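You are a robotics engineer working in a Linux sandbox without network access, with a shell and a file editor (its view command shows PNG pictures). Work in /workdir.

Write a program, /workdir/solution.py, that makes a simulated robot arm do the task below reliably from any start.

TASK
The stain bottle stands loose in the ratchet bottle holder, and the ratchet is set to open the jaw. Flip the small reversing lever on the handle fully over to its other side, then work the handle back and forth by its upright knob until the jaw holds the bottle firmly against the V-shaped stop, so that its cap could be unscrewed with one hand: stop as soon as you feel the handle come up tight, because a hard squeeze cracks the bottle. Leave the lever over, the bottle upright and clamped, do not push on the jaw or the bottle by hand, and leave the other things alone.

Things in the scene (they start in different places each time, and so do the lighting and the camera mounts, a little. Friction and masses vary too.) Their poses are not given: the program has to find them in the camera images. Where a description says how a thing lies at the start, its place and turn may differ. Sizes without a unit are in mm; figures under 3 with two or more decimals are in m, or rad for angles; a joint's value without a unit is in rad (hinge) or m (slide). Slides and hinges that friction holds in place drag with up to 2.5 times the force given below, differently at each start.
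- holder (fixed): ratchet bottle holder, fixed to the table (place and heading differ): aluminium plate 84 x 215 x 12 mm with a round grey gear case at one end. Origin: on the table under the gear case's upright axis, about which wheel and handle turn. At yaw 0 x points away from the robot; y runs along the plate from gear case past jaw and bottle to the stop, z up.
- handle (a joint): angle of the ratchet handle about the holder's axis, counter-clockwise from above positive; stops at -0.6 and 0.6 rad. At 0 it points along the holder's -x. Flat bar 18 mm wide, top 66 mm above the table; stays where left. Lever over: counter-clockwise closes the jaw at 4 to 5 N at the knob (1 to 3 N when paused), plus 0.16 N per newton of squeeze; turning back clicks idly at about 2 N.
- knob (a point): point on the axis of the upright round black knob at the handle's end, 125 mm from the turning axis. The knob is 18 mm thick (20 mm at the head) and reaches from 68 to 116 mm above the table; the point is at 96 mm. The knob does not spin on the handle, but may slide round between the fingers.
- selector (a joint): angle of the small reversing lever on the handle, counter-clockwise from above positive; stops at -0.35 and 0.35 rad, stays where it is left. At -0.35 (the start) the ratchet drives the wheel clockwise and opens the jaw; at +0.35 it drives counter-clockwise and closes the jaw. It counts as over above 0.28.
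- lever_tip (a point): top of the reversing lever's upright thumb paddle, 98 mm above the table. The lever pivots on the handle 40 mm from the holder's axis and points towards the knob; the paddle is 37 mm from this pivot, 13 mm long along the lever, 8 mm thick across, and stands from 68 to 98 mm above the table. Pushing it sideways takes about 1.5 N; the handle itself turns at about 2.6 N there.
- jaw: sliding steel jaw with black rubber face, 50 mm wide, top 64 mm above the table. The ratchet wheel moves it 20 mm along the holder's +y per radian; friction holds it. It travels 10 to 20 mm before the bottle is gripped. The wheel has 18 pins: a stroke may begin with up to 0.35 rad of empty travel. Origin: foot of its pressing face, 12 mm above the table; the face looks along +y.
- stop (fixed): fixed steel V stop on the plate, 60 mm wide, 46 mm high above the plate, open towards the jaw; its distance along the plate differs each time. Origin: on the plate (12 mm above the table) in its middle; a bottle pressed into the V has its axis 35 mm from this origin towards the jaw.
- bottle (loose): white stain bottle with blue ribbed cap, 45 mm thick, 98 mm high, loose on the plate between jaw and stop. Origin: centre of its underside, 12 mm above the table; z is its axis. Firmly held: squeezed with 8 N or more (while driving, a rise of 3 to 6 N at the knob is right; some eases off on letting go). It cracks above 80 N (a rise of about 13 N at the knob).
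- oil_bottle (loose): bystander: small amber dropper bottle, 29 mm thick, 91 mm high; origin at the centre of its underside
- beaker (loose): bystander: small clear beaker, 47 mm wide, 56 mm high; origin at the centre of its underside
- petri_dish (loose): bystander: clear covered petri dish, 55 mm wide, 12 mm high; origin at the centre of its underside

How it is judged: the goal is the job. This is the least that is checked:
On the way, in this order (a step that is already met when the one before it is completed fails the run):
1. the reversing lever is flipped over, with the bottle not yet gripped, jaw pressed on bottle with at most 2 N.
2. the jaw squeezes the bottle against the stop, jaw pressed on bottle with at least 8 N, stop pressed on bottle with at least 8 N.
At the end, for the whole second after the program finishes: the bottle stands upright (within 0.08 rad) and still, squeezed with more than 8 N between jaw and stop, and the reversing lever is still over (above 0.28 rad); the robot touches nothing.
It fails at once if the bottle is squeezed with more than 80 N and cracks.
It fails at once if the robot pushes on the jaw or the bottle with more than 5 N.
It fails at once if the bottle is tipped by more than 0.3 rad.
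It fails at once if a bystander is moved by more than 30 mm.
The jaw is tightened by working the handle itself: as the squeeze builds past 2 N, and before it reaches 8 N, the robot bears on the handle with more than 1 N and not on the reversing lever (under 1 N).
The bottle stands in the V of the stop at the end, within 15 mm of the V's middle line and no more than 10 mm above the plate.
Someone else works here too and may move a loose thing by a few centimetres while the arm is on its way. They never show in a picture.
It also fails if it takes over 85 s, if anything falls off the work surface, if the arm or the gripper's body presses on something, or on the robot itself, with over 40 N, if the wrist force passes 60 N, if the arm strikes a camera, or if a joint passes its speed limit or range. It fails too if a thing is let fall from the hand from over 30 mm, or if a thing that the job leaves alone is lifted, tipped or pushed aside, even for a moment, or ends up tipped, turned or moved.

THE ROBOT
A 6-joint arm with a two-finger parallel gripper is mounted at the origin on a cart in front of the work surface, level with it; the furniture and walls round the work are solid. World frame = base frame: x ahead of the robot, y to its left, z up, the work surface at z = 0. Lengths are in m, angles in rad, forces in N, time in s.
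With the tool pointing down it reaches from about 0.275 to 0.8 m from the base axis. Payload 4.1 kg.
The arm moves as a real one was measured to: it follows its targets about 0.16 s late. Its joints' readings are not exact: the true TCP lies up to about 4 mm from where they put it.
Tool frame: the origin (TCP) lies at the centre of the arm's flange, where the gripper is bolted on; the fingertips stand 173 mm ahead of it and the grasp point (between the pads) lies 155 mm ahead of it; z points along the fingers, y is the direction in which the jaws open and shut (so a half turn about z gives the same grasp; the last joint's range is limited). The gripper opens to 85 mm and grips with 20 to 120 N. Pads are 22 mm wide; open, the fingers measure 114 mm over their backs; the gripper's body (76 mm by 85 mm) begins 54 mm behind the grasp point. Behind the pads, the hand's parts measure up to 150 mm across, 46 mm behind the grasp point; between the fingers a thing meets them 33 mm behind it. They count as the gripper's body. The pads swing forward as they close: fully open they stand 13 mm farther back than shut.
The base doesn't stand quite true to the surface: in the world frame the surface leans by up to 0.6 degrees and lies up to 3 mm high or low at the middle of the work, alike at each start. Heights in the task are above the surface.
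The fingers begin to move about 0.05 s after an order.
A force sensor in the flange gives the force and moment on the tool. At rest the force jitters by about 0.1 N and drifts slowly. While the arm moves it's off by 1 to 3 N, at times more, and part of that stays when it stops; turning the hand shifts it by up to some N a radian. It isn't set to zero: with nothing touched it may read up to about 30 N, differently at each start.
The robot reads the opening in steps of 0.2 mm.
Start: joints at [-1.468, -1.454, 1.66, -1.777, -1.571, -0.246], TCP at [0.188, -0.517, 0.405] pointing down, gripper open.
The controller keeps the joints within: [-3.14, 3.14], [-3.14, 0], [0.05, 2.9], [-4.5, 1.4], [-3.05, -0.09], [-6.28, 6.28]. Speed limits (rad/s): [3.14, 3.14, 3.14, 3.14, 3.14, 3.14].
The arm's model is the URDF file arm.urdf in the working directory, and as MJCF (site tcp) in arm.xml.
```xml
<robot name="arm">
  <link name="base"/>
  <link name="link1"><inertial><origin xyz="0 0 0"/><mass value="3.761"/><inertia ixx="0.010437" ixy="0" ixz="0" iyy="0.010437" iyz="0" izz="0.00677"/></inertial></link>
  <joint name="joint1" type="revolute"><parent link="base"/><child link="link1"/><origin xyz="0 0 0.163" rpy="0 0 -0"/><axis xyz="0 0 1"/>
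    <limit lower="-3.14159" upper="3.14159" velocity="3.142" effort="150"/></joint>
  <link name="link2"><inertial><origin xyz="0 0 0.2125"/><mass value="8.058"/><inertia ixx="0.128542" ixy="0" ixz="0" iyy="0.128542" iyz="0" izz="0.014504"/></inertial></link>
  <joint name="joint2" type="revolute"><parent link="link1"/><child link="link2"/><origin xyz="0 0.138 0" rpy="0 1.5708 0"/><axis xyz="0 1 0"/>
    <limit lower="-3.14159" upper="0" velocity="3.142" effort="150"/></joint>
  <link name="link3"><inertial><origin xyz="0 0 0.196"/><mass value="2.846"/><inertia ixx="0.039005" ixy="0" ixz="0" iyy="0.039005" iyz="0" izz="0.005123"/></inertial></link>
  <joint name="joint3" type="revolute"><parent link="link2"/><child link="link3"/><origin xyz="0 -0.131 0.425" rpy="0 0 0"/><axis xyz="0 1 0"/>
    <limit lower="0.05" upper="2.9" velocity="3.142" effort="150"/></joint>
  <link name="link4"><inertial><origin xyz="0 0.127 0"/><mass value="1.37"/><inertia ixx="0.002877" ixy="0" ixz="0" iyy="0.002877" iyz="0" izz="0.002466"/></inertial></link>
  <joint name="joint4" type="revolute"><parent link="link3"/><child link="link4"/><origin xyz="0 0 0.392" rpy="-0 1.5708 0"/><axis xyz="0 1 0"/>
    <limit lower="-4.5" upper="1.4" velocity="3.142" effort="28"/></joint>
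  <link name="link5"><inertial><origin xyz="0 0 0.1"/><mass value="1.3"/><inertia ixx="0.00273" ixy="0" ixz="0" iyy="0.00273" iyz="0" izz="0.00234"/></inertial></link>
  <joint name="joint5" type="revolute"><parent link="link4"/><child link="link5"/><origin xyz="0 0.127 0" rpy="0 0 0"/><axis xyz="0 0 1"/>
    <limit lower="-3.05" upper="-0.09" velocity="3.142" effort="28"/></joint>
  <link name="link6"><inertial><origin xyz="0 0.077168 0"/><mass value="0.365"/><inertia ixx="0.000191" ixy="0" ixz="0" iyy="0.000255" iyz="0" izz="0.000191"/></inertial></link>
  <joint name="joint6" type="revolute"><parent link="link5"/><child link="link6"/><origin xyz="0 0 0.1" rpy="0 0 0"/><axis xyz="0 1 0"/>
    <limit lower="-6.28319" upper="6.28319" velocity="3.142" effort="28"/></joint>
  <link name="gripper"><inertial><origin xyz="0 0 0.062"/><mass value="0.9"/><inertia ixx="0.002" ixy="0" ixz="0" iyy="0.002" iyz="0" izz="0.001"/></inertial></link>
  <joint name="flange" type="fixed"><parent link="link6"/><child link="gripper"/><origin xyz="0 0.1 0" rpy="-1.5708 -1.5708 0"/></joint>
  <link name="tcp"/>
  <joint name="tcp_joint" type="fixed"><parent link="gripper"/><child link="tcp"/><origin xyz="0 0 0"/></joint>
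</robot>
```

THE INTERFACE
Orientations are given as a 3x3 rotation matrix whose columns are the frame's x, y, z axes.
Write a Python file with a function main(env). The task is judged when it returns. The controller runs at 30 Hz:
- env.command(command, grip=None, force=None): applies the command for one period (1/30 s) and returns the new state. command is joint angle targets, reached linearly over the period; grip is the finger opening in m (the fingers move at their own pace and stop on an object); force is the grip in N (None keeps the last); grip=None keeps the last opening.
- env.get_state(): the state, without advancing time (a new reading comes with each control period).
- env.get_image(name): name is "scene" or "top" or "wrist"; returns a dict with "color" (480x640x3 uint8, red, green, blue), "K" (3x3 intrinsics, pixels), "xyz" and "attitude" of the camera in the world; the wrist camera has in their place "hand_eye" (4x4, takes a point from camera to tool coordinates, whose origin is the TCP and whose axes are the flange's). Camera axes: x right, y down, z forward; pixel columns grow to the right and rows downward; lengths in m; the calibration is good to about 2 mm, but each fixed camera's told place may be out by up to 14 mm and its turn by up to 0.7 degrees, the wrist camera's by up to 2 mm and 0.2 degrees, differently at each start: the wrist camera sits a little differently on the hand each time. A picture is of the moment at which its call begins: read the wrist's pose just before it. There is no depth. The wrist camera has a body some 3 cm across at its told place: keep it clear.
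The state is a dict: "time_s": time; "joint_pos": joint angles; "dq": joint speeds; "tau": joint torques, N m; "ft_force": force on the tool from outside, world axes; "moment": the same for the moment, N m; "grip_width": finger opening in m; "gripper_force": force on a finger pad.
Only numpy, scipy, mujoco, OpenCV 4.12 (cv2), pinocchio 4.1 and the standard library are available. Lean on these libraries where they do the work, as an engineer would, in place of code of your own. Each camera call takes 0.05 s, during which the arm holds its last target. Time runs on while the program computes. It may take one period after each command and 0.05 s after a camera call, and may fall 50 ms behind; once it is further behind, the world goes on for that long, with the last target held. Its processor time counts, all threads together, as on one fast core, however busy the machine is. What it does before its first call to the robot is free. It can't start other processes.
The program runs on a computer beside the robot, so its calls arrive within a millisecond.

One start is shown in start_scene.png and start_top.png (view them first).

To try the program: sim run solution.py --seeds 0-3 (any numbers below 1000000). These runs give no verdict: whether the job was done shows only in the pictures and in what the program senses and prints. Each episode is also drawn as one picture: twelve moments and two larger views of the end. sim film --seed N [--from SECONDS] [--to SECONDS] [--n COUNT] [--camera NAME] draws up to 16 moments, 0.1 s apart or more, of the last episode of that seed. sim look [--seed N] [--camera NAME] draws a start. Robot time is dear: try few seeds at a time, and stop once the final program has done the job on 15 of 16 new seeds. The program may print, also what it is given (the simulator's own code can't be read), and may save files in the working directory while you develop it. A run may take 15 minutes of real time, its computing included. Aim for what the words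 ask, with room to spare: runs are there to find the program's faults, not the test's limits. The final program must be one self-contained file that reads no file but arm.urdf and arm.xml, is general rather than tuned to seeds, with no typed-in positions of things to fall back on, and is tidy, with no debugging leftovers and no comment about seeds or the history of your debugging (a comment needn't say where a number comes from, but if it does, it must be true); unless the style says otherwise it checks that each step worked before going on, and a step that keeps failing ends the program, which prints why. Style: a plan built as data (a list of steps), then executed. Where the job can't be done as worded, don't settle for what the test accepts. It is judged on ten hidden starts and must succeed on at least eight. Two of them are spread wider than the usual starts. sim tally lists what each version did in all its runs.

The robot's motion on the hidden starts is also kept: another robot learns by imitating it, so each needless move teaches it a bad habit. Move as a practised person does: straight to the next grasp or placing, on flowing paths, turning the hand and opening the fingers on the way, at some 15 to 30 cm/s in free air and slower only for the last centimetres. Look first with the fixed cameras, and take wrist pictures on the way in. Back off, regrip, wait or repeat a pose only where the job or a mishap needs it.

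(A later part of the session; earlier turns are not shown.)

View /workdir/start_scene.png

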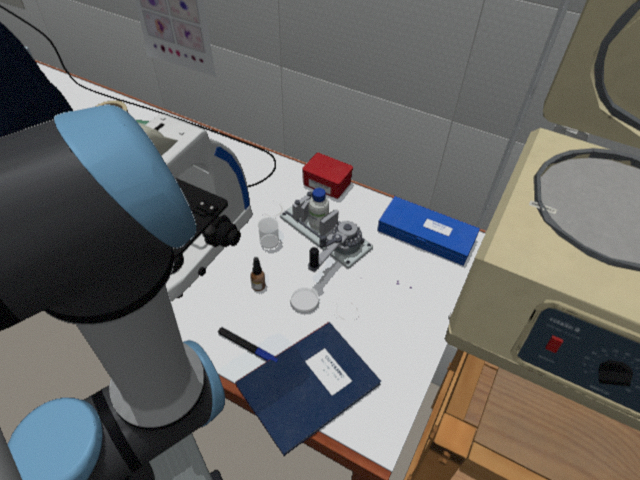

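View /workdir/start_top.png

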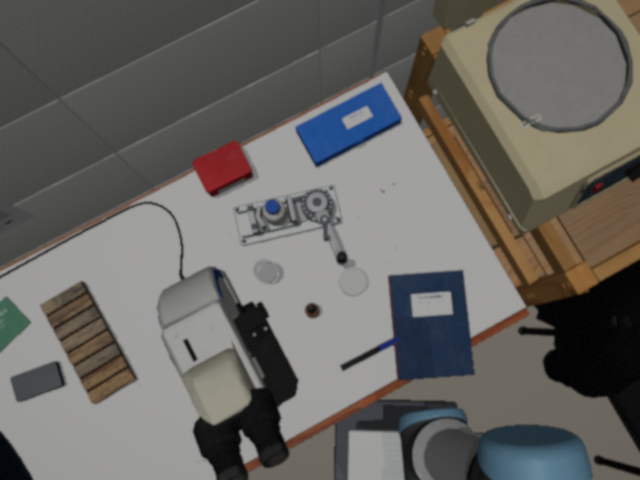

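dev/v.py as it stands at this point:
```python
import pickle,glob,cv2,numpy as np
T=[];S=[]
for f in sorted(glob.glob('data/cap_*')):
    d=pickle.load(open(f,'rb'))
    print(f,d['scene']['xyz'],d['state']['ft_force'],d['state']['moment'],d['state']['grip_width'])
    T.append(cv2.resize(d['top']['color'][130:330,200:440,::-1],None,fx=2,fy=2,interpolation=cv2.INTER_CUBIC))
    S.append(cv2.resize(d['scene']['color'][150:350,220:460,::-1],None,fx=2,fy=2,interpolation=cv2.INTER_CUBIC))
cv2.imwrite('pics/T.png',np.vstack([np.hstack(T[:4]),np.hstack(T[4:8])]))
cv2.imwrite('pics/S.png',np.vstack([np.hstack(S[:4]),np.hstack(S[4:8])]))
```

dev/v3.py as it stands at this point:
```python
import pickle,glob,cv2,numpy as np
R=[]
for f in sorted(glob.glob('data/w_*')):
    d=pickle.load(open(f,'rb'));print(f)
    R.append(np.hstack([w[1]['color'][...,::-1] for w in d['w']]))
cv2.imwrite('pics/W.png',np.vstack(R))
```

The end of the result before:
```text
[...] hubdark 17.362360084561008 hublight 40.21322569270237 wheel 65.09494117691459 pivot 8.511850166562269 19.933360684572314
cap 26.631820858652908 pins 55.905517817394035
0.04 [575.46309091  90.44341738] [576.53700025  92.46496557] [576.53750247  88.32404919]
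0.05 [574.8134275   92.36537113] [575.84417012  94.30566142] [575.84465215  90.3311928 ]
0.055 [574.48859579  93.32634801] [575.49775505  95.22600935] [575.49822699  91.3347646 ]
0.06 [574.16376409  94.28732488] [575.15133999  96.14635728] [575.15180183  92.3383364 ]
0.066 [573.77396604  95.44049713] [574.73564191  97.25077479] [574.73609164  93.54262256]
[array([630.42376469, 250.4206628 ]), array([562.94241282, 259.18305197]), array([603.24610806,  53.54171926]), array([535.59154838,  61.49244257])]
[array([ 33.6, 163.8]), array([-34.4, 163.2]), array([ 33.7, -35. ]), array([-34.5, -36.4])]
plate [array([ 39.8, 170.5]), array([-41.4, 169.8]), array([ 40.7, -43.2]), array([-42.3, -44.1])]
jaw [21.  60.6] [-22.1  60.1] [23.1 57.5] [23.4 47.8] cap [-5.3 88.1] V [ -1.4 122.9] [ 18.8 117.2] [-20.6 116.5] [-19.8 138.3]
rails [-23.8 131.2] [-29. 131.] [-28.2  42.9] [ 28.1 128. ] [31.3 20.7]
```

```bash
cd /workdir; python3 -c "import matplotlib; print(matplotlib.__version__)"; cat > dev/plot.py <<'E'
import cv2,numpy as np
COL=[(200,0,0),(0,150,0),(0,0,220),(0,140,200),(160,0,160),(90,90,90)]
def panel(t,ys,title,W=950,H=240):
    im=np.full((H,W,3),255,np.uint8);ys=np.atleast_2d(np.array(ys,float));t=np.array(t)
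    lo,hi=np.nanmin(ys),np.nanmax(ys);pad=(hi-lo)*.05+1e-9;lo-=pad;hi+=pad
    X=lambda v:(40+(v-t[0])/(t[-1]-t[0])*(W-45));Y=lambda v:(H-15-(v-lo)/(hi-lo)*(H-20))
    st=10**np.floor(np.log10((hi-lo)/2.5));st*=2 if (hi-lo)/st>12 else 1
    for v in np.arange(np.ceil(lo/st)*st,hi,st):
        cv2.line(im,(40,int(Y(v))),(W,int(Y(v))),(225,)*3);cv2.putText(im,f'{v:.3g}',(0,int(Y(v))+4),0,.35,(0,0,0))
    for v in np.arange(np.ceil(t[0]),t[-1]):
        cv2.line(im,(int(X(v)),0),(int(X(v)),H-15),(225,)*3);cv2.putText(im,f'{v:.0f}',(int(X(v))-5,H-3),0,.35,(0,0,0))
    for y,c in zip(ys,COL):
        k=np.isfinite(y);cv2.polylines(im,[np.c_[X(t[k]),Y(y[k])].astype(np.int32)],False,c,1,cv2.LINE_AA)
    cv2.putText(im,title,(50,14),0,.45,(0,0,0));return im
E
cat > dev/v5.py <<'E'
import pickle,glob,cv2,numpy as np
from plot import panel
R=[]
for f in sorted(glob.glob('data/w_*')):
    L=pickle.load(open(f,'rb'))['log'];t=[s['time_s'] for x,s in L]
    F=np.array([s['ft_force'] for x,s in L]);M=np.array([s['moment'] for x,s in L])
    R.append(np.hstack([panel(t,(F-F[0]).T,'F'),panel(t,(M-M[0]).T/.16,'M/.16')]))
R.append(np.hstack([panel(t,np.array([s['dq'] for x,s in L]).T,'dq'),panel(t,[[s['grip_width']*100 for x,s in L],[s['gripper_force'] for x,s in L]],'grip')]))
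cv2.imwrite('pics/p.png',np.vstack(R))
E
python3 dev/v5.py
```

View /workdir/pics/p.png

```text
Traceback (most recent call last):
  File "<string>", line 1, in <module>
    import matplotlib; print(matplotlib.__version__)
    ^^^^^^^^^^^^^^^^^
ModuleNotFoundError: No module named 'matplotlib'
```

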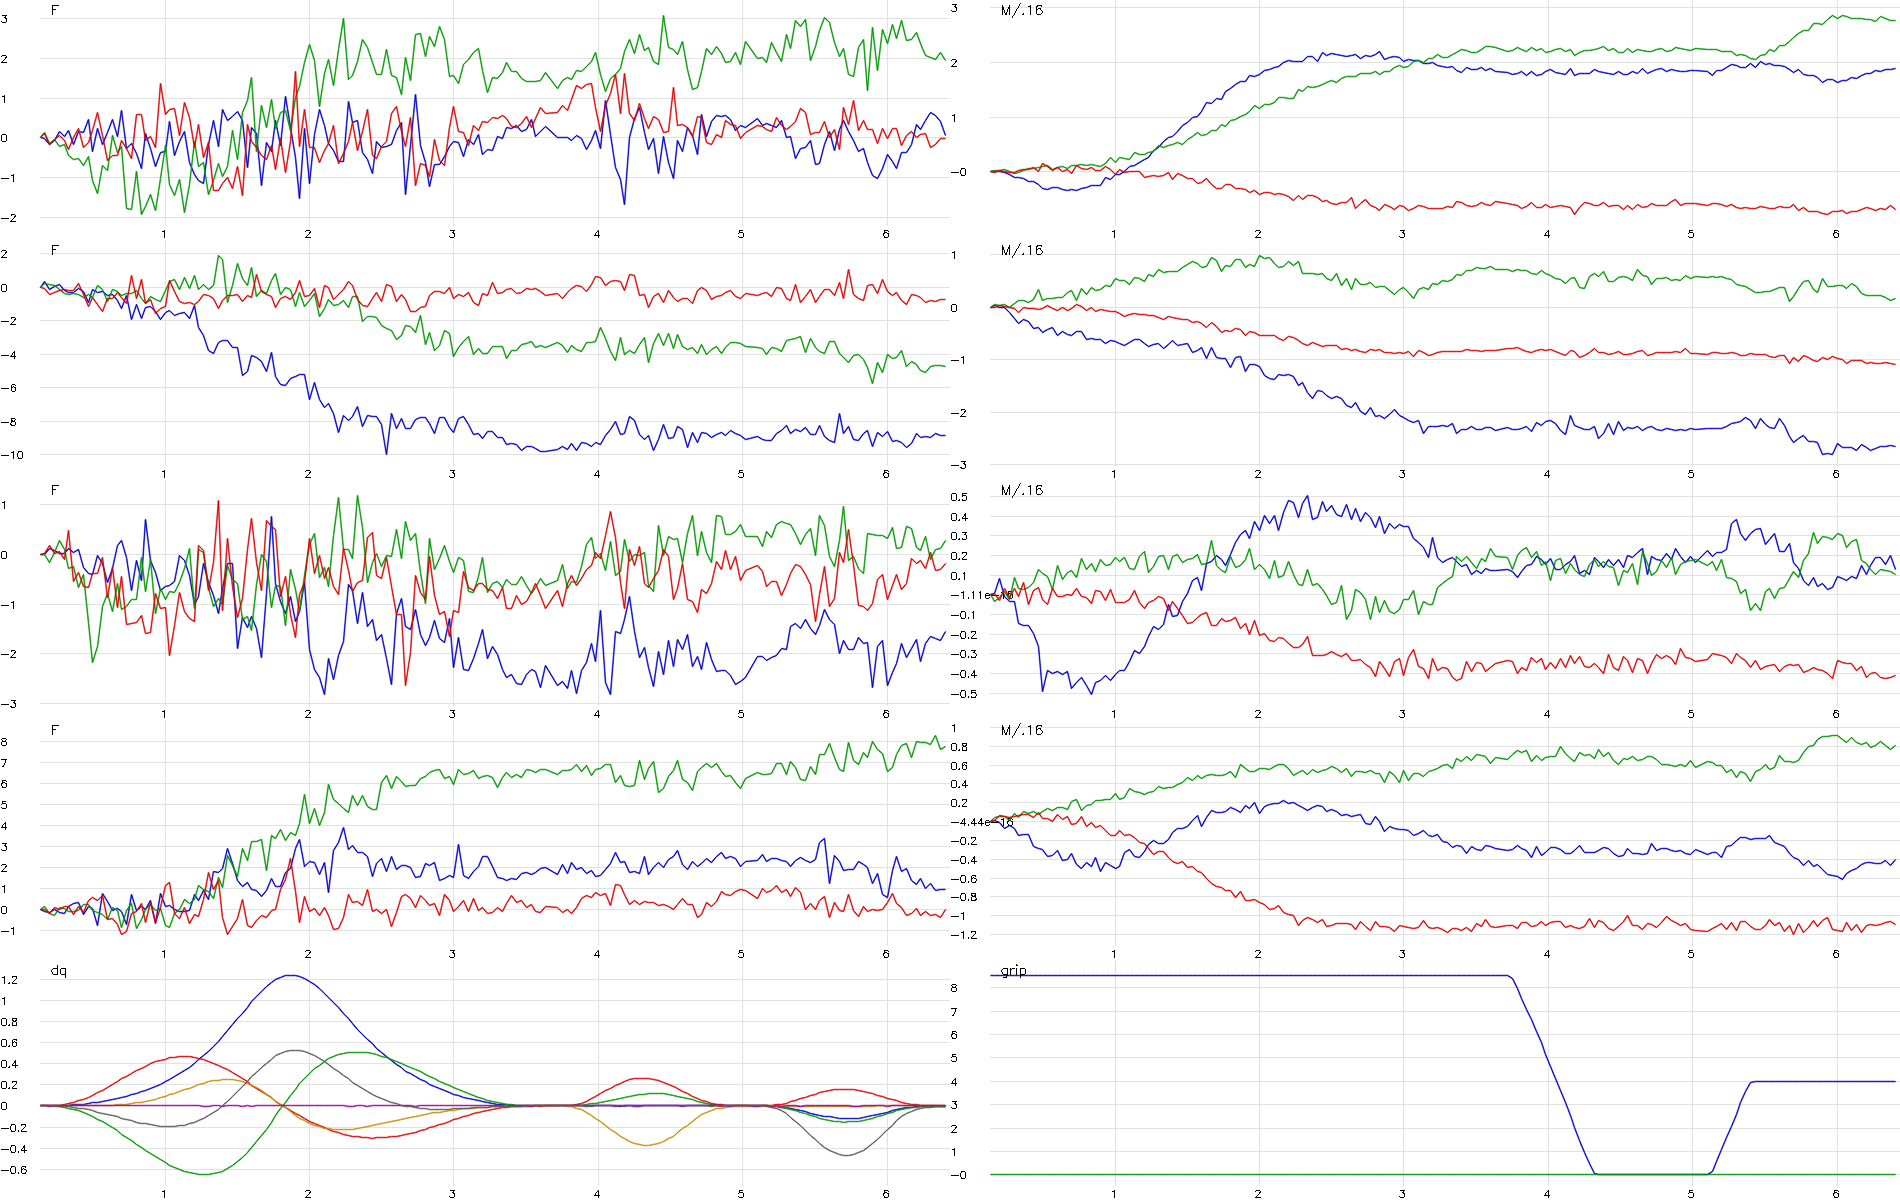

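```bash
cd /workdir; cat > dev/vis.py <<'E'
import cv2, numpy as np
from scipy.optimize import least_squares
cv2.setNumThreads(1)
KNOB_R=0.125; PIVOT_R=0.040; LEVER_STOP=0.35; HANDLE_STOP=0.6; CAP_Z=0.110
# ---BEGIN
X, Y, Z, YAW, HEADING, LEVER = range(6)
PLATE, HANDLE, THUMB = range(3)


def arc(frame, centre, radius, z, bright, count, span=(-np.pi, np.pi)):
    """Edge points of a level circle (mm); bright is +1 if it is lighter outside, else -1."""
    out = np.exp(1j * (span[0] + (np.arange(count) + 0.5) / count * (span[1] - span[0])))
    return [(frame, (centre + radius * n) / 1000, bright * n, z / 1000) for n in out]


def line(frame, start, end, z, bright, count):
    """Edge points of a level line (mm); bright is the direction of its lighter side."""
    return [(frame, p / 1000, bright, z / 1000) for p in np.linspace(start, end, count)]


class Outline:
    """Edge points on the holder's parts, each with the direction of its lighter side."""

    def __init__(self, points):
        self.points = points
        self.frame, self.place, self.normal, self.z = map(np.array, zip(*points))

    def __add__(self, other):
        return Outline(self.points + other.points)

    def placed(self, poses):
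        """World xy, z and normal of every point, for one holder pose or an array of them."""
        hub = poses[..., X] + 1j * poses[..., Y]
        turn = np.exp(1j * np.stack([poses[..., YAW], poses[..., HEADING],
                                     poses[..., HEADING] + poses[..., LEVER]], -1))
        origin = np.stack([hub, hub, hub + PIVOT_R * turn[..., HANDLE]], -1)
        turn = turn[..., self.frame]
        return (origin[..., self.frame] + turn * self.place,
                poses[..., Z, None] + self.z, turn * self.normal)


HUB = Outline(arc(HANDLE, 0, 8.7, 69, 1, 16) + arc(HANDLE, 0, 20, 66, -1, 20, (0.7, 2 * np.pi - 0.7)))
BAR = Outline(arc(HANDLE, 40, 4.2, 76, -1, 12) + arc(HANDLE, 40, 10, 74, 1, 14, (0.9, 2 * np.pi - 0.9))
              + arc(HANDLE, 125, 12, 68, 1, 10, (1.9, 2 * np.pi - 1.9))
              + arc(HANDLE, 125, 10, 111, 1, 10, (-1.6, 1.6)))
THUMB_LEVER = Outline(line(THUMB, 12 + 4j, 29 + 4j, 74, 1j, 8) + line(THUMB, 12 - 4j, 29 - 4j, 74, -1j, 8)
                      + line(THUMB, 43.5 - 2.5j, 43.5 + 2.5j, 97, 1, 4))
BASE = Outline([p for screw in (34 - 35j, -34 - 35j, 34 + 164j, -34 + 164j) for p in arc(PLATE, screw, 4.3, 14, 1, 8)]
               + line(PLATE, 29 + 50j, 29 + 128j, 15, 1, 10) + line(PLATE, -29 + 50j, -29 + 128j, 15, -1, 10))


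class View:
    """One picture with its camera pose and its field of edge directions."""

    def __init__(self, color, K, attitude, xyz, blur):
        self.color, self.xyz = color, xyz
        self.matrix = K @ attitude.T
        shade = np.log(cv2.cvtColor(color, cv2.COLOR_RGB2GRAY).astype(np.float32) + 10)
        self.slope = self._slope(shade, 0.8)
        wide = self._slope(shade, blur)
        self.direction = wide / (np.abs(wide) + 0.03)

    @staticmethod
    def _slope(shade, blur):
        shade = cv2.GaussianBlur(shade, (0, 0), blur)
        parts = [cv2.Sobel(shade, cv2.CV_32F, *d, scale=0.125) for d in ((1, 0), (0, 1))]
        return cv2.merge(parts).view(np.complex64)[..., 0]

    def project(self, xy, z):
        x, y, z = xy.real - self.xyz[0], xy.imag - self.xyz[1], z - self.xyz[2]
        u, v, w = (row[0] * x + row[1] * y + row[2] * z for row in self.matrix)
        return (u + 1j * v) / w

    def ground(self, pixel, z):
        ray = np.linalg.solve(self.matrix, [pixel[0], pixel[1], 1.0])
        return complex(*(self.xyz + ray * (z - self.xyz[2]) / ray[2])[:2])

    def edges(self, outline, poses):
        """Pixels of the outline and the unit normals there."""
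        xy, z, normal = outline.placed(poses)
        pixel = self.project(xy, z)
        across = self.project(xy + 1e-3 * normal, z) - pixel
        return pixel, across / np.abs(across)

    @staticmethod
    def along(field, pixel, normal):
        """Component of a complex-valued picture along the normals; zero outside the frame."""
        grid = pixel.astype(np.complex64).reshape(-1, pixel.shape[-1], 1).view(np.float32)
        value = cv2.remap(field[..., None].view(np.float32), grid, None, cv2.INTER_LINEAR)
        return (value.view(np.complex64).reshape(pixel.shape) * normal.conj()).real

    def support(self, outline, poses):
        """How well the picture's edges agree with the outline: 1 at best, 0 by chance."""
        return self.along(self.direction, *self.edges(outline, poses)).mean(-1)

    def search(self, outline, pose, offsets):
        """The best supported pose on a grid of offsets, given by pose component."""
        grid = np.meshgrid(*offsets.values())
        poses = np.tile(pose, (grid[0].size, 1))
        poses[:, list(offsets)] += np.stack([g.ravel() for g in grid], -1)
        support = self.support(outline, poses)
        return poses[support.argmax()], support.max()

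    def match(self, outline, pose, reach):
        """The strongest edge within reach pixels of each outline point, its normal and weight."""
        pixel, normal = self.edges(outline, pose)
        steps = np.arange(-reach, reach + 0.1, 0.25)
        slope = self.along(self.slope, pixel[:, None] + normal[:, None] * steps, normal[:, None])
        best = slope.argmax(1)
        found = (slope.max(1) > 0.04) & (best > 0) & (best < len(steps) - 1)
        return pixel + normal * steps[best], normal, found


def spread(half, step):
    return np.arange(-half, half + step / 2, step)


def refine(views, outline, pose, free):
    """Least-squares fit of the free pose components to the edges in the views."""
    pose = pose.copy()
    for reach in (4, 2):
        matches = [view.match(outline, pose, reach) for view in views]

        def misfit(values):
            pose[free] = values
            xy, z, _ = outline.placed(pose)
            return np.concatenate([found * ((view.project(xy, z) - edge) * normal.conj()).real
                                   for view, (edge, normal, found) in zip(views, matches)])

        pose[free] = least_squares(misfit, pose[free], loss="soft_l1", f_scale=0.5,
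                                   x_scale="jac", max_nfev=6).x
    return pose


def blue_caps(view):
    """World xy of the blue patches that have the size and shape of the bottle's cap."""
    mask = cv2.inRange(cv2.cvtColor(view.color, cv2.COLOR_RGB2HSV), (102, 100, 45), (128, 255, 255))
    caps = []
    for contour in cv2.findContours(mask, cv2.RETR_EXTERNAL, cv2.CHAIN_APPROX_NONE)[0]:
        (u, v), radius = cv2.minEnclosingCircle(contour)
        centre = view.ground((u, v), CAP_Z)
        size = abs(view.ground((u + radius, v), CAP_Z) - centre)
        if 0.009 < size < 0.021 and cv2.contourArea(contour) > 0.55 * np.pi * radius ** 2:
            caps.append(centre)
    return caps


def rough_pose(view):
    """Holder pose from a fixed camera: the hub beside a blue cap, then plate and handle."""
    found = []
    for cap in blue_caps(view):
        poses = np.array([[cap.real, cap.imag, 0, 0, 0, -LEVER_STOP]])
        yaw, gap = (g.ravel() for g in np.meshgrid(spread(np.pi / 2, 0.025), 0.095 + spread(0.03, 0.002)))
        poses = poses + np.stack([gap * np.sin(yaw), -gap * np.cos(yaw), 0 * yaw, yaw, yaw + np.pi, 0 * yaw], -1)
        pose = poses[view.support(HUB, poses).argmax()]
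        pose, _ = view.search(BASE, pose, {YAW: spread(0.2, 0.01)})
        pose, _ = view.search(BAR + THUMB_LEVER, pose, {HEADING: spread(HANDLE_STOP + 0.1, 0.015)})
        found.append((view.support(HUB + BAR + BASE, pose), pose))
    return max(found, key=lambda f: f[0], default=(0, None))


def first_fit(view, pose):
    pose, a = view.search(HUB, pose, {X: spread(0.036, 0.0015), Y: spread(0.036, 0.0015)})
    pose, b = view.search(BASE, pose, {YAW: spread(0.15, 0.005)})
    pose, c = view.search(BAR, pose, {HEADING: spread(0.2, 0.01)})
    pose, d = view.search(THUMB_LEVER, pose, {LEVER: spread(0.45, 0.025) - pose[LEVER]})
    return pose,(a,b,c,d)
E
cat > dev/t1.py <<'E'
import pickle,glob,time
from vis import *
np.set_printoptions(precision=4,suppress=True,linewidth=200)
ALL=HUB+BAR+BASE+THUMB_LEVER
def draw(v,pose,s,box=None):
    im=cv2.resize(v.color[...,::-1],None,fx=s,fy=s,interpolation=cv2.INTER_CUBIC)
    for p in v.edges(ALL,pose)[0]: cv2.circle(im,(int((p.real+.5)*s),int((p.imag+.5)*s)),1,(0,0,255),-1)
    return im
def top(d): c=d['top'];return View(c['color'],c['K'],c['attitude'],c['xyz'],0.8)
def wr(w):
    (p,R),im,_=w;H=im['hand_eye'];return View(im['color'],im['K'],R@H[:3,:3],p+R@H[:3,3],1.6)
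if __name__=='__main__':
  T=[]
  for f in sorted(glob.glob('data/cap_*')):
    d=pickle.load(open(f,'rb'));t=time.time();v=top(d);s,p=rough_pose(v);print(len(blue_caps(v)),s,p,p[4]-p[3]-np.pi,time.time()-t)
    T.append(draw(v,p,2)[260:660,420:900])
  cv2.imwrite('pics/T.png',np.vstack([np.hstack(T[:4]),np.hstack(T[4:8])]))
  W=[]
  for f in sorted(glob.glob('data/w_*')):
    d=pickle.load(open(f,'rb'));s,p0=rough_pose(top(d));t=time.time();v=wr(d['w'][0]);p,sc=first_fit(v,p0);t1=time.time()
    p1=refine([v],ALL,p,[0,1,2,3,4,5]);t2=time.time()
    vs=[wr(w) for w in d['w']];p2=refine(vs,ALL,p1,[0,1,2,3,4,5])
    print(p0,p,p1,p2,np.array(sc),t1-t,t2-t1,sep='\n');print([v.support(o,p2).round(2) for o in(HUB,BASE,BAR,THUMB_LEVER)])
    W.append(draw(vs[1],p2,2)[:620,200:1160])
  cv2.imwrite('pics/W.png',np.vstack([np.hstack(W[:2]),np.hstack(W[2:])]))
E
python3 dev/t1.py
```

View /workdir/pics/T.png

View /workdir/pics/W.png

```text
1 0.7119883425175039 [ 0.6107  0.1222  0.      0.2542  3.1908 -0.35  ] -0.20499999999999963 0.26354050636291504
1 0.7238618827621213 [ 0.5823  0.0498  0.     -0.5158  2.7858 -0.35  ] 0.16000000000000103 0.12345051765441895
1 0.7241317253500404 [ 0.5723  0.0831  0.     -0.1158  3.1008 -0.35  ] 0.07500000000000062 0.10213351249694824
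1 0.6736690613049655 [ 0.6183  0.1182  0.      0.3592  3.6658 -0.35  ] 0.16500000000000048 0.08591890335083008
1 0.6593095601143442 [ 0.545   0.1175  0.      0.4342  3.7658 -0.35  ] 0.19000000000000083 0.06321382522583008
1 0.7124870269700748 [ 0.6217  0.0555  0.      0.1142  3.3608 -0.35  ] 0.10500000000000087 0.07534503936767578
1 0.6576076267630431 [ 0.6013  0.0452  0.     -0.2408  2.9858 -0.35  ] 0.08500000000000085 0.0762033462524414
1 0.731527169670629 [ 0.5213  0.1889  0.     -0.1608  2.8408 -0.35  ] -0.13999999999999968 0.07238197326660156
[ 0.6183  0.1182  0.      0.3592  3.6658 -0.35  ]
[ 0.6093  0.1137  0.      0.3542  3.6458 -0.325 ]
[ 0.6101  0.1132 -0.0014  0.3586  3.6409 -0.3609]
[ 0.61    0.113  -0.0019  0.3565  3.6441 -0.338 ]
[0.783  0.3829 0.8106 0.8192]
0.023549318313598633
0.019080400466918945
[np.float64(0.8), np.float64(0.43), np.float64(0.84), np.float64(0.82)]
[ 0.5823  0.0498  0.     -0.5158  2.7858 -0.35  ]
[ 0.5793  0.0498  0.     -0.5108  2.7758 -0.35  ]
[ 0.5793  0.0486 -0.001  -0.5105  2.774  -0.3593]
[ 0.5793  0.0481 -0.001  -0.5114  2.7712 -0.3535]
[0.8367 0.4331 0.7719 0.7666]
0.028307676315307617
0.014721393585205078
[np.float64(0.83), np.float64(0.52), np.float64(0.72), np.float64(0.74)]
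[ 0.5723  0.0831  0.     -0.1158  3.1008 -0.35  ]
[ 0.5738  0.0936  0.     -0.1408  3.1008 -0.35  ]
[ 0.5743  0.0934 -0.0017 -0.1375  3.1059 -0.3697]
[ 0.5745  0.0932 -0.0014 -0.1368  3.1074 -0.3639]
[0.864  0.7001 0.7752 0.848 ]
0.020557641983032227
0.013619661331176758
[np.float64(0.86), np.float64(0.76), np.float64(0.76), np.float64(0.85)]
[ 0.6107  0.1222  0.      0.2542  3.1908 -0.35  ]
[ 0.6257  0.1042  0.      0.2542  3.2008 -0.375 ]
[ 0.6265  0.1041 -0.0034  0.2511  3.2018 -0.3527]
[ 0.6265  0.1041 -0.0033  0.2507  3.2056 -0.3393]
[0.4274 0.4887 0.6653 0.6908]
0.02588629722595215
0.0194857120513916
[np.float64(0.44), np.float64(0.5), np.float64(0.76), np.float64(0.62)]
```

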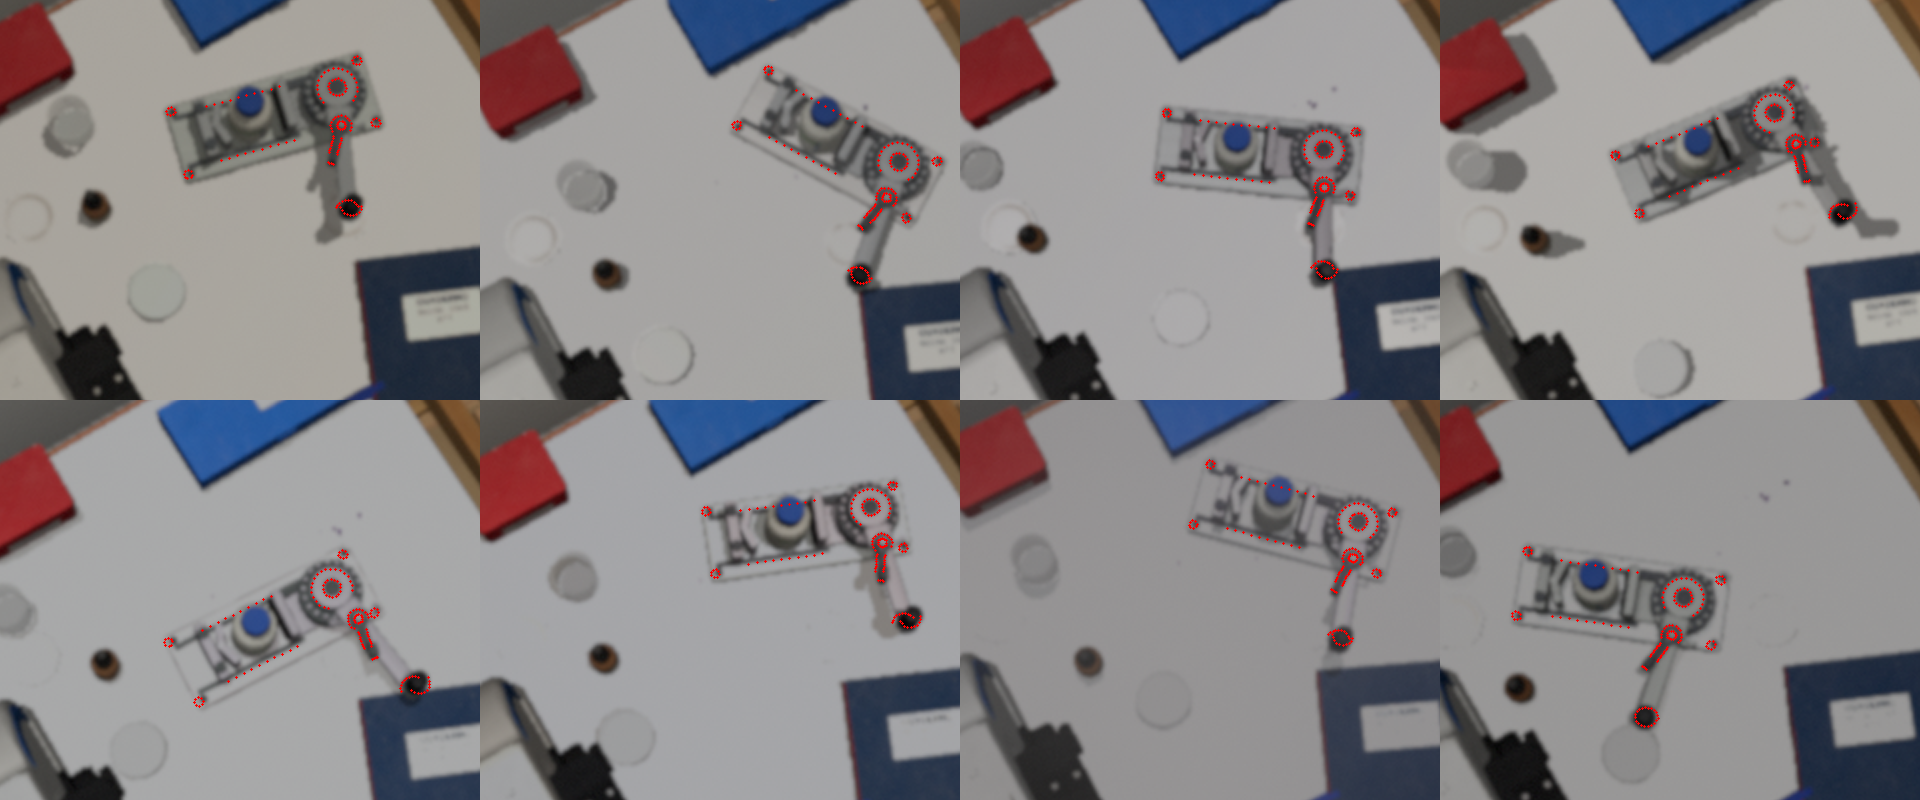

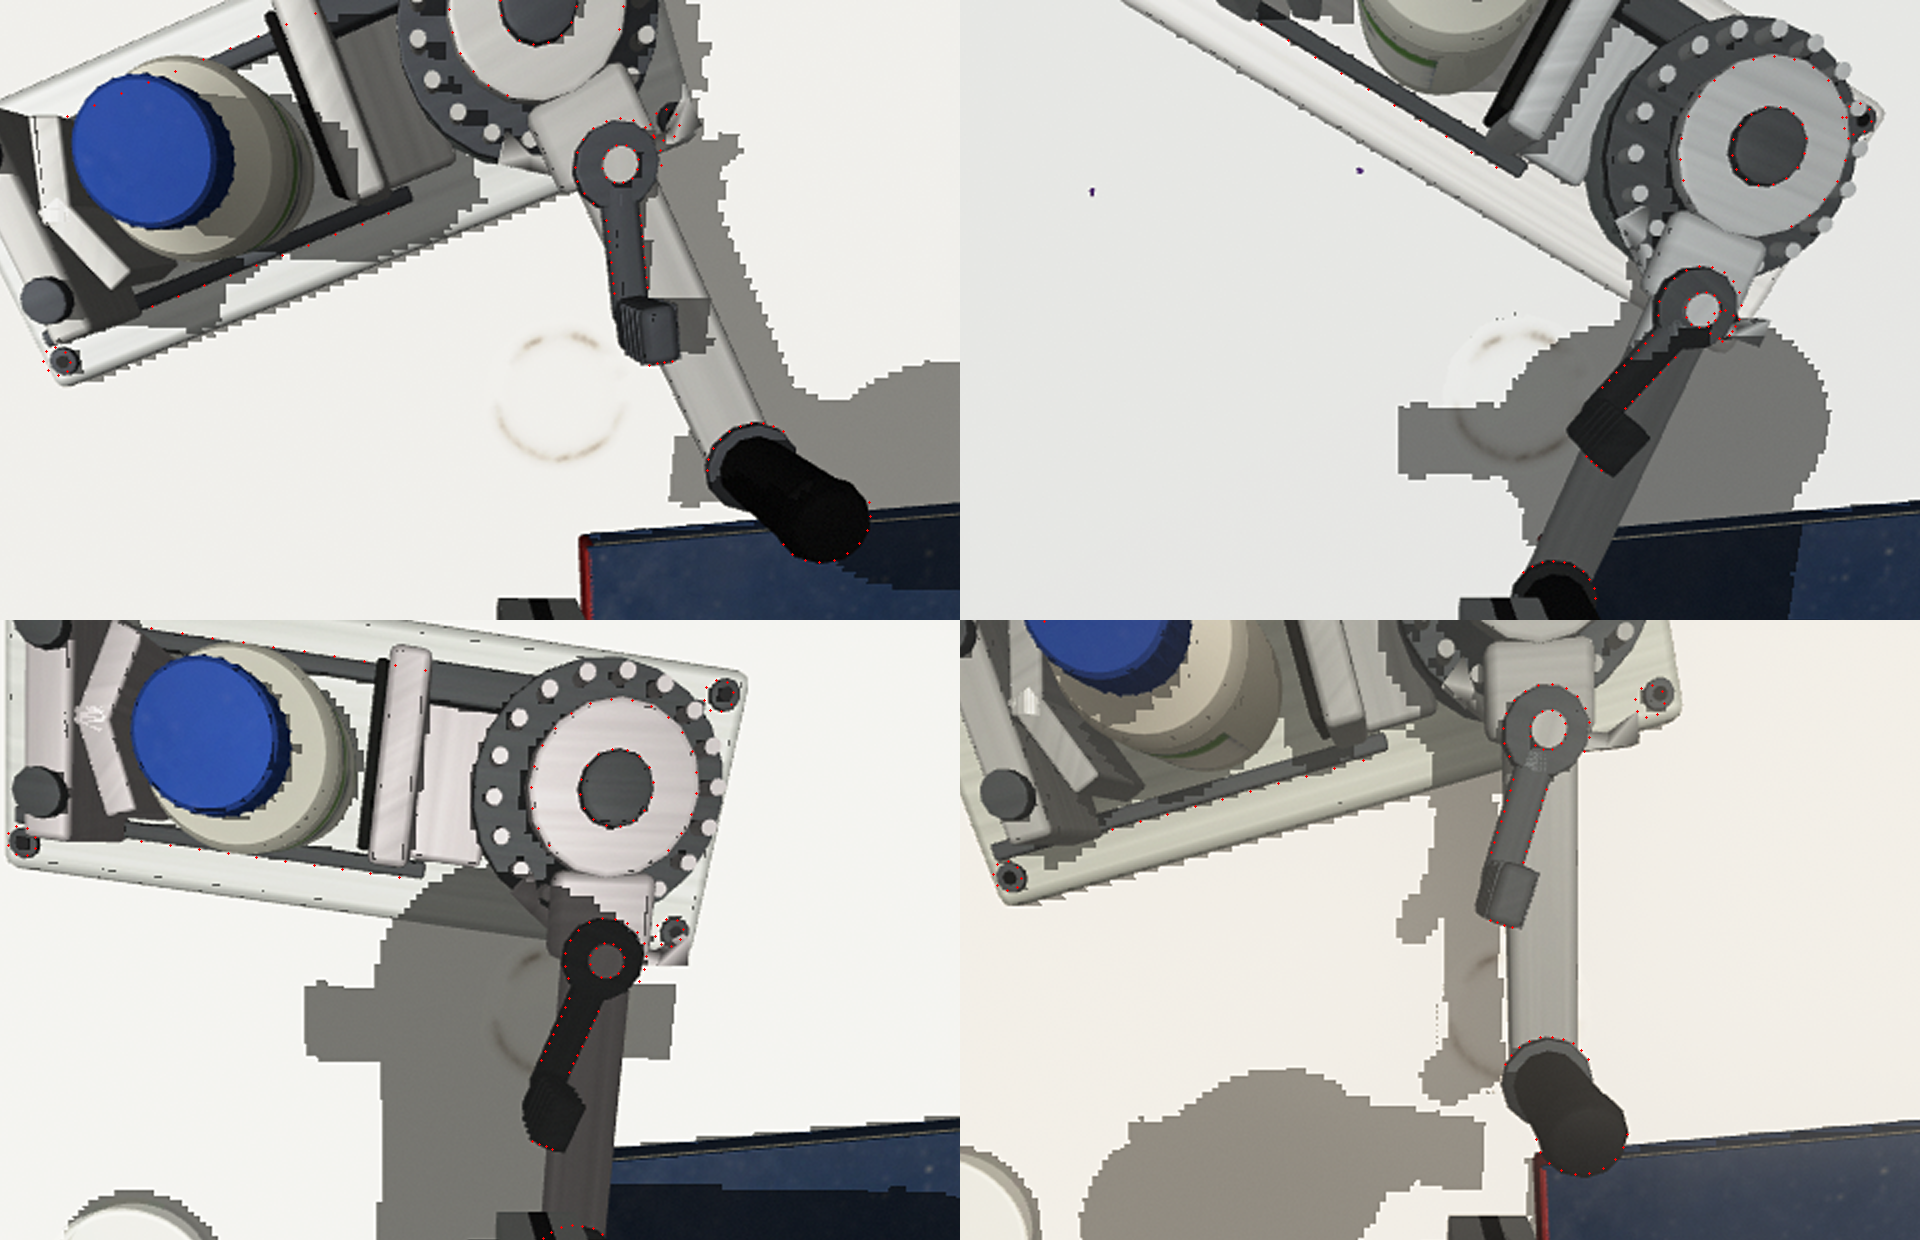

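```bash
cd /workdir; python3 - <<'E'
v=open('dev/vis.py').read()
vis=v[v.index('# ---BEGIN')+11:v.index('def first_fit')]
head='''import cv2
import mujoco
import numpy as np
from scipy.interpolate import BSpline
from scipy.optimize import least_squares
from scipy.spatial.transform import Rotation
cv2.setNumThreads(1)
DT=1/30
KNOB_R=0.125; PIVOT_R=0.040; LEVER_STOP=0.35; HANDLE_STOP=0.6; CAP_Z=0.110
TIP=0.173
'''
rest='''
ALL=HUB+BAR+BASE+THUMB_LEVER
class Arm:
    def __init__(self, env):
        self.env = env
        self.model = mujoco.MjModel.from_xml_path("arm.xml")
        self.data = mujoco.MjData(self.model)
        self.state = env.get_state()
        self.joints = np.array(self.state["joint_pos"])
        self.target = self.pose()
    def flange(self, joints):
        self.data.qpos[:] = joints
        mujoco.mj_kinematics(self.model, self.data)
        site = self.data.site("tcp")
        return site.xpos.copy(), site.xmat.reshape(3, 3).copy()
    def pose(self):
        xyz, R = self.flange(self.state["joint_pos"])
        return np.append(xyz, np.arctan2(R[1, 0], R[0, 0]))
    def command(self, pose, grip=None, force=None):
        goal = Rotation.from_euler("xz", [np.pi, pose[3]]).as_matrix()
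        jac = np.zeros((6, 6))
        for _ in range(3):
            xyz, R = self.flange(self.joints)
            mujoco.mj_comPos(self.model, self.data)
            mujoco.mj_jacSite(self.model, self.data, jac[:3], jac[3:], 0)
            self.joints = self.joints + np.linalg.solve(jac, np.r_[pose[:3] - xyz, Rotation.from_matrix(goal @ R.T).as_rotvec()])
        self.target = np.array(pose)
        self.state = self.env.command(self.joints, grip=grip, force=force)
    def wrist_view(self):
        xyz, R = self.flange(self.env.get_state()["joint_pos"])
        im = self.env.get_image("wrist"); H = im["hand_eye"]
        return View(im["color"], im["K"], R @ H[:3, :3], xyz + R @ H[:3, 3], 1.6)

def timed_path(points, speeds, accel=0.6):
    n = len(points); k = min(3, n - 1)
    knots = np.r_[np.zeros(k), np.linspace(0, 1, n - k + 1), np.ones(k)]
    basis = BSpline(knots, np.eye(n), k)
    u = np.linspace(0, 1, 400)
    ds = np.linalg.norm(np.diff(basis(u) @ points[:, :3], axis=0), axis=1) + 1e-9
    s = np.r_[0, np.cumsum(ds)]
    limit = basis(u) @ speeds; limit[[0, -1]] = 0
    v = np.sqrt((limit ** 2 + 2 * accel * np.abs(s[:, None] - s)).min(1))
    t = np.r_[0, np.cumsum(2 * ds / (v[1:] + v[:-1]))]
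    return basis(np.interp(np.arange(DT, t[-1] + DT, DT), t, u))

def hand_at(h, out, side, tip):
    xy = complex(h[X], h[Y]) + np.exp(1j * h[HEADING]) * complex(out, side)
    return np.array([xy.real, xy.imag, h[Z] + tip + TIP, h[HEADING] - np.pi])

def main(env):
    np.set_printoptions(precision=4,suppress=True,linewidth=200)
    arm=Arm(env)
    c=env.get_image("top"); s,h=rough_pose(View(c['color'],c['K'],c['attitude'],c['xyz'],0.8)); print('rough',s,h)
    est={'h':h}; views=[]
    def look1():
        v=arm.wrist_view(); views.append(v); pose=est['h']
        pose, a = v.search(HUB, pose, {X: spread(0.036, 0.0015), Y: spread(0.036, 0.0015)})
        pose, b = v.search(BASE, pose, {YAW: spread(0.15, 0.005)})
        pose, c = v.search(BAR, pose, {HEADING: spread(0.2, 0.01)})
        est['h']=refine(views,ALL,pose,[0,1,2,3,4,5]);print(arm.state['time_s'],arm.pose(),est['h'],a,b,c)
    def look2():
        v=arm.wrist_view(); views.append(v)
        est['h']=refine(views,ALL,est['h'],[0,1,2,3,4,5]);print(arm.state['time_s'],arm.pose(),est['h'])
    def look3():
        v=arm.wrist_view();pose=est['h']
        pose, c = v.search(BAR+THUMB_LEVER, pose, {HEADING: spread(0.3, 0.01)+0.2,LEVER: spread(0.4, 0.025) - pose[LEVER]})
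        est['h']=refine([v],BAR+THUMB_LEVER,pose,[4,5]);print(arm.state['time_s'],arm.pose(),est['h'],c)
    def travel(fixed,way,speeds,events=(),grip=None):
        start=arm.target.copy(); a=est['h'].copy(); b=a.copy(); events=list(events)
        ctrl=lambda h:np.array([start]+fixed+[hand_at(h,*w) for w in way])
        B=timed_path(ctrl(a),np.array(speeds))
        for w in B:
            a+=0.35*(est['h']-a); b+=0.35*(a-b)
            arm.command(w@ctrl(b),grip=grip)
            if events and events[0][0](): events.pop(0)[1]()
    end=hand_at(h,0.075,-0.004,0.082)
    via=np.array([0.30,-0.12,0.44,(arm.target[3]+2*end[3])/3])
    travel([via],[(0.085,-0.004,0.27),(0.075,-0.004,0.20),(0.075,-0.004,0.14),(0.075,-0.004,0.080)],[.3,.3,.28,.13,.11,.07],
           [(lambda:arm.pose()[2]<0.39,look1),(lambda:arm.pose()[2]<0.335,look2)],grip=0.05)
    travel([],[(0.075,0.025+0.0067+0.005,0.080)],[.05,.05])
    h0=est['h'].copy();est['h'][HEADING]+=0.05
    hub=complex(h0[0],h0[1])
    travel([],[(0.078,0.003,0.080),(0.10,0,0.080),(0.125,0,0.080)],[.1,.1,.08,.06],[(lambda:abs(complex(*arm.pose()[:2])-hub)>0.088,look3)])
    h=est['h'].copy()
    for i in range(6): arm.command(hand_at(h,0.125,0,0.080))
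    for i in range(20): arm.command(hand_at(h,0.125,0,0.080),grip=0,force=20)
    print('width',arm.state['grip_width'])
    arm.wrist_view()
    M0=env.M0=None
    def Ft():
        M=arm.state['moment'];p=arm.pose();n=np.exp(1j*(p[3]+np.pi))
        return -(complex(M[0],M[1])*n.conjugate()).real/0.15
    def stroke(to,w,watch=False):
        g=h[YAW]+np.pi+to; sg=np.sign(g-h[HEADING]);v=0;hist=[]
        while (g-h[HEADING])*sg>1e-3:
            v=min(v+4*DT,w,np.sqrt(2*3*abs(g-h[HEADING])))
            h[HEADING]+=sg*min(v*DT,abs(g-h[HEADING]))
            arm.command(hand_at(h,0.125,0,0.080));hist.append(Ft())
            if watch and len(hist)>30 and (hist[-1]-np.median(hist[-30:-10])>5.5 or hist[-1]-f0>14): return True
    f0=Ft()
    stroke(0.3,0.5); stroke(-0.5,0.9)
    for k in range(3):
        if stroke(0.3,0.25,True): print('tight',arm.state['time_s']);break
        stroke(-0.5,0.9)
    for i in range(30): arm.command(arm.target)
    for i in range(20): arm.command(arm.target,grip=0.05)
    arm.wrist_view()
    travel([],[(0.125,0,0.14)],[.1,.1])
    for i in range(6): arm.command(arm.target)
    arm.wrist_view()
'''
open('dev/exp1.py','w').write(head+vis+rest)
E
cat > dev/wrap.py <<'E'
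import pickle,importlib.util,numpy as np,os
NAME=open('/workdir/dev/which').read().strip()
sp=importlib.util.spec_from_file_location('sol',NAME);sol=importlib.util.module_from_spec(sp);sp.loader.exec_module(sol)
class W:
    def __init__(s,e): s.e=e;s.log=[];s.ims=[];s.last=None
    def get_state(s): s.last=s.e.get_state();return s.last
    def command(s,q,grip=None,force=None):
        r=s.e.command(q,grip=grip,force=force);s.log.append((np.array(q),grip,r));s.last=r;return r
    def get_image(s,n):
        r=s.e.get_image(n);s.ims.append((n,s.last,r));return r
def main(env):
    w=W(env)
    try: sol.main(w)
    finally:
        key=[r for n,_,r in w.ims if n=='top'][0]['xyz']
        f=f'/workdir/data/r_{key[0]:.4f}_{key[1]:.4f}.pkl';print('LOG',f)
        pickle.dump({'log':w.log,'ims':w.ims},open(f,'wb'))
E
cat > dev/pl.py <<'E'
import pickle,sys,cv2,numpy as np,mujoco
from plot import panel
m=mujoco.MjModel.from_xml_path('arm.xml');d=mujoco.MjData(m)
def fk(q):
    d.qpos[:]=q;mujoco.mj_kinematics(m,d);return d.site_xpos[0].copy(),d.site_xmat[0].reshape(3,3).copy()
def load(f,t0=3):
    L=[l for l in pickle.load(open(f,'rb'))['log'] if l[2]['time_s']>t0]
    t=np.array([l[2]['time_s'] for l in L]);P=[fk(l[2]['joint_pos']) for l in L];C=[fk(l[0]) for l in L]
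    F=np.array([R.T@l[2]['ft_force'] for l,(p,R) in zip(L,P)]);M=np.array([R.T@l[2]['moment'] for l,(p,R) in zip(L,P)])
    yaw=lambda P:np.array([np.arctan2(R[1,0],R[0,0]) for p,R in P])
    return t,F-F[:15].mean(0),M-M[:15].mean(0),yaw(P),yaw(C),np.array([p for p,R in P]),L
if __name__=='__main__':
  rows=[]
  for f in sys.argv[1:]:
    t,F,M,y,yc,p,L=load(f)
    rows.append(np.hstack([panel(t,[-F[:,1],M[:,0]/.155,-M[:,2]/.125],f+' tangential F, M/.155, Mz/.125',H=320),panel(t,[F[:,0],M[:,1]/.155,F[:,2]],'radial F, M; Fz',H=320)]))
    rows.append(np.hstack([panel(t,[y,yc],'yaw',H=160),panel(t,[[l[2]['grip_width']*1000 for l in L],[l[2]['gripper_force'] for l in L]],'grip',H=160)]))
  cv2.imwrite('pics/p.png',np.vstack(rows))
E
echo /workdir/dev/exp1.py > dev/which; sim run dev/wrap.py --seeds 0,3
```

```text
seed 0: ran (18.12 s)
  peaks (forces smoothed over 0.04 s; joint_speed as a share of its limit): {'wrist_N': 52.56, 'joint_speed': 0.35}
  printed:
    rough 0.7233405616259934 [ 0.5823  0.0498  0.     -0.5158  2.7858 -0.35  ]
    2.9833 [ 0.5084  0.0782  0.3858 -0.3589] [ 0.5795  0.0485 -0.0016 -0.508   2.7753 -0.3435] 0.8478826384030149 0.7975328846068905 0.8296814947480329
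    3.4 [ 0.5113  0.0793  0.3335 -0.3637] [ 0.5795  0.0484 -0.0016 -0.5082  2.7763 -0.3451]
    5.6833 [ 0.4923  0.0681  0.2514 -0.3264] [ 0.5795  0.0484 -0.0016 -0.5082  2.8215  0.3498] 0.6587349555838741
    width 0.017766
    tight 13.85
    LOG /workdir/data/r_0.2934_0.2324.pkl
seed 3: ran (18.45 s, 0.13 s of it while the program computed)
  peaks (forces smoothed over 0.04 s; joint_speed as a share of its limit): {'wrist_N': 21.98, 'joint_speed': 0.36}
  printed:
    rough 0.7182864891963477 [ 0.5726  0.0831  0.     -0.1158  3.1008 -0.35  ]
    3.1167 [ 0.4931  0.0879  0.3848 -0.0449] [ 0.5745  0.0933 -0.0014 -0.1383  3.1058 -0.3492] 0.8609577336111249 0.6887462103657541 0.8003881393933675
    3.5333 [ 0.499   0.0975  0.3329 -0.037 ] [ 0.5746  0.0933 -0.0013 -0.137   3.1067 -0.3554]
    5.8167 [0.4858 0.0836 0.2517 0.0041] [ 0.5746  0.0933 -0.0013 -0.137   3.1365  0.3567] 0.5787482090617437
    width 0.017766
    tight 14.25
    LOG /workdir/data/r_0.2907_0.2134.pkl
seed 0 drawn, picture: /workdir/pics/film_14_0.png
seed 3 drawn, picture: /workdir/pics/film_14_3.png
2 run
```

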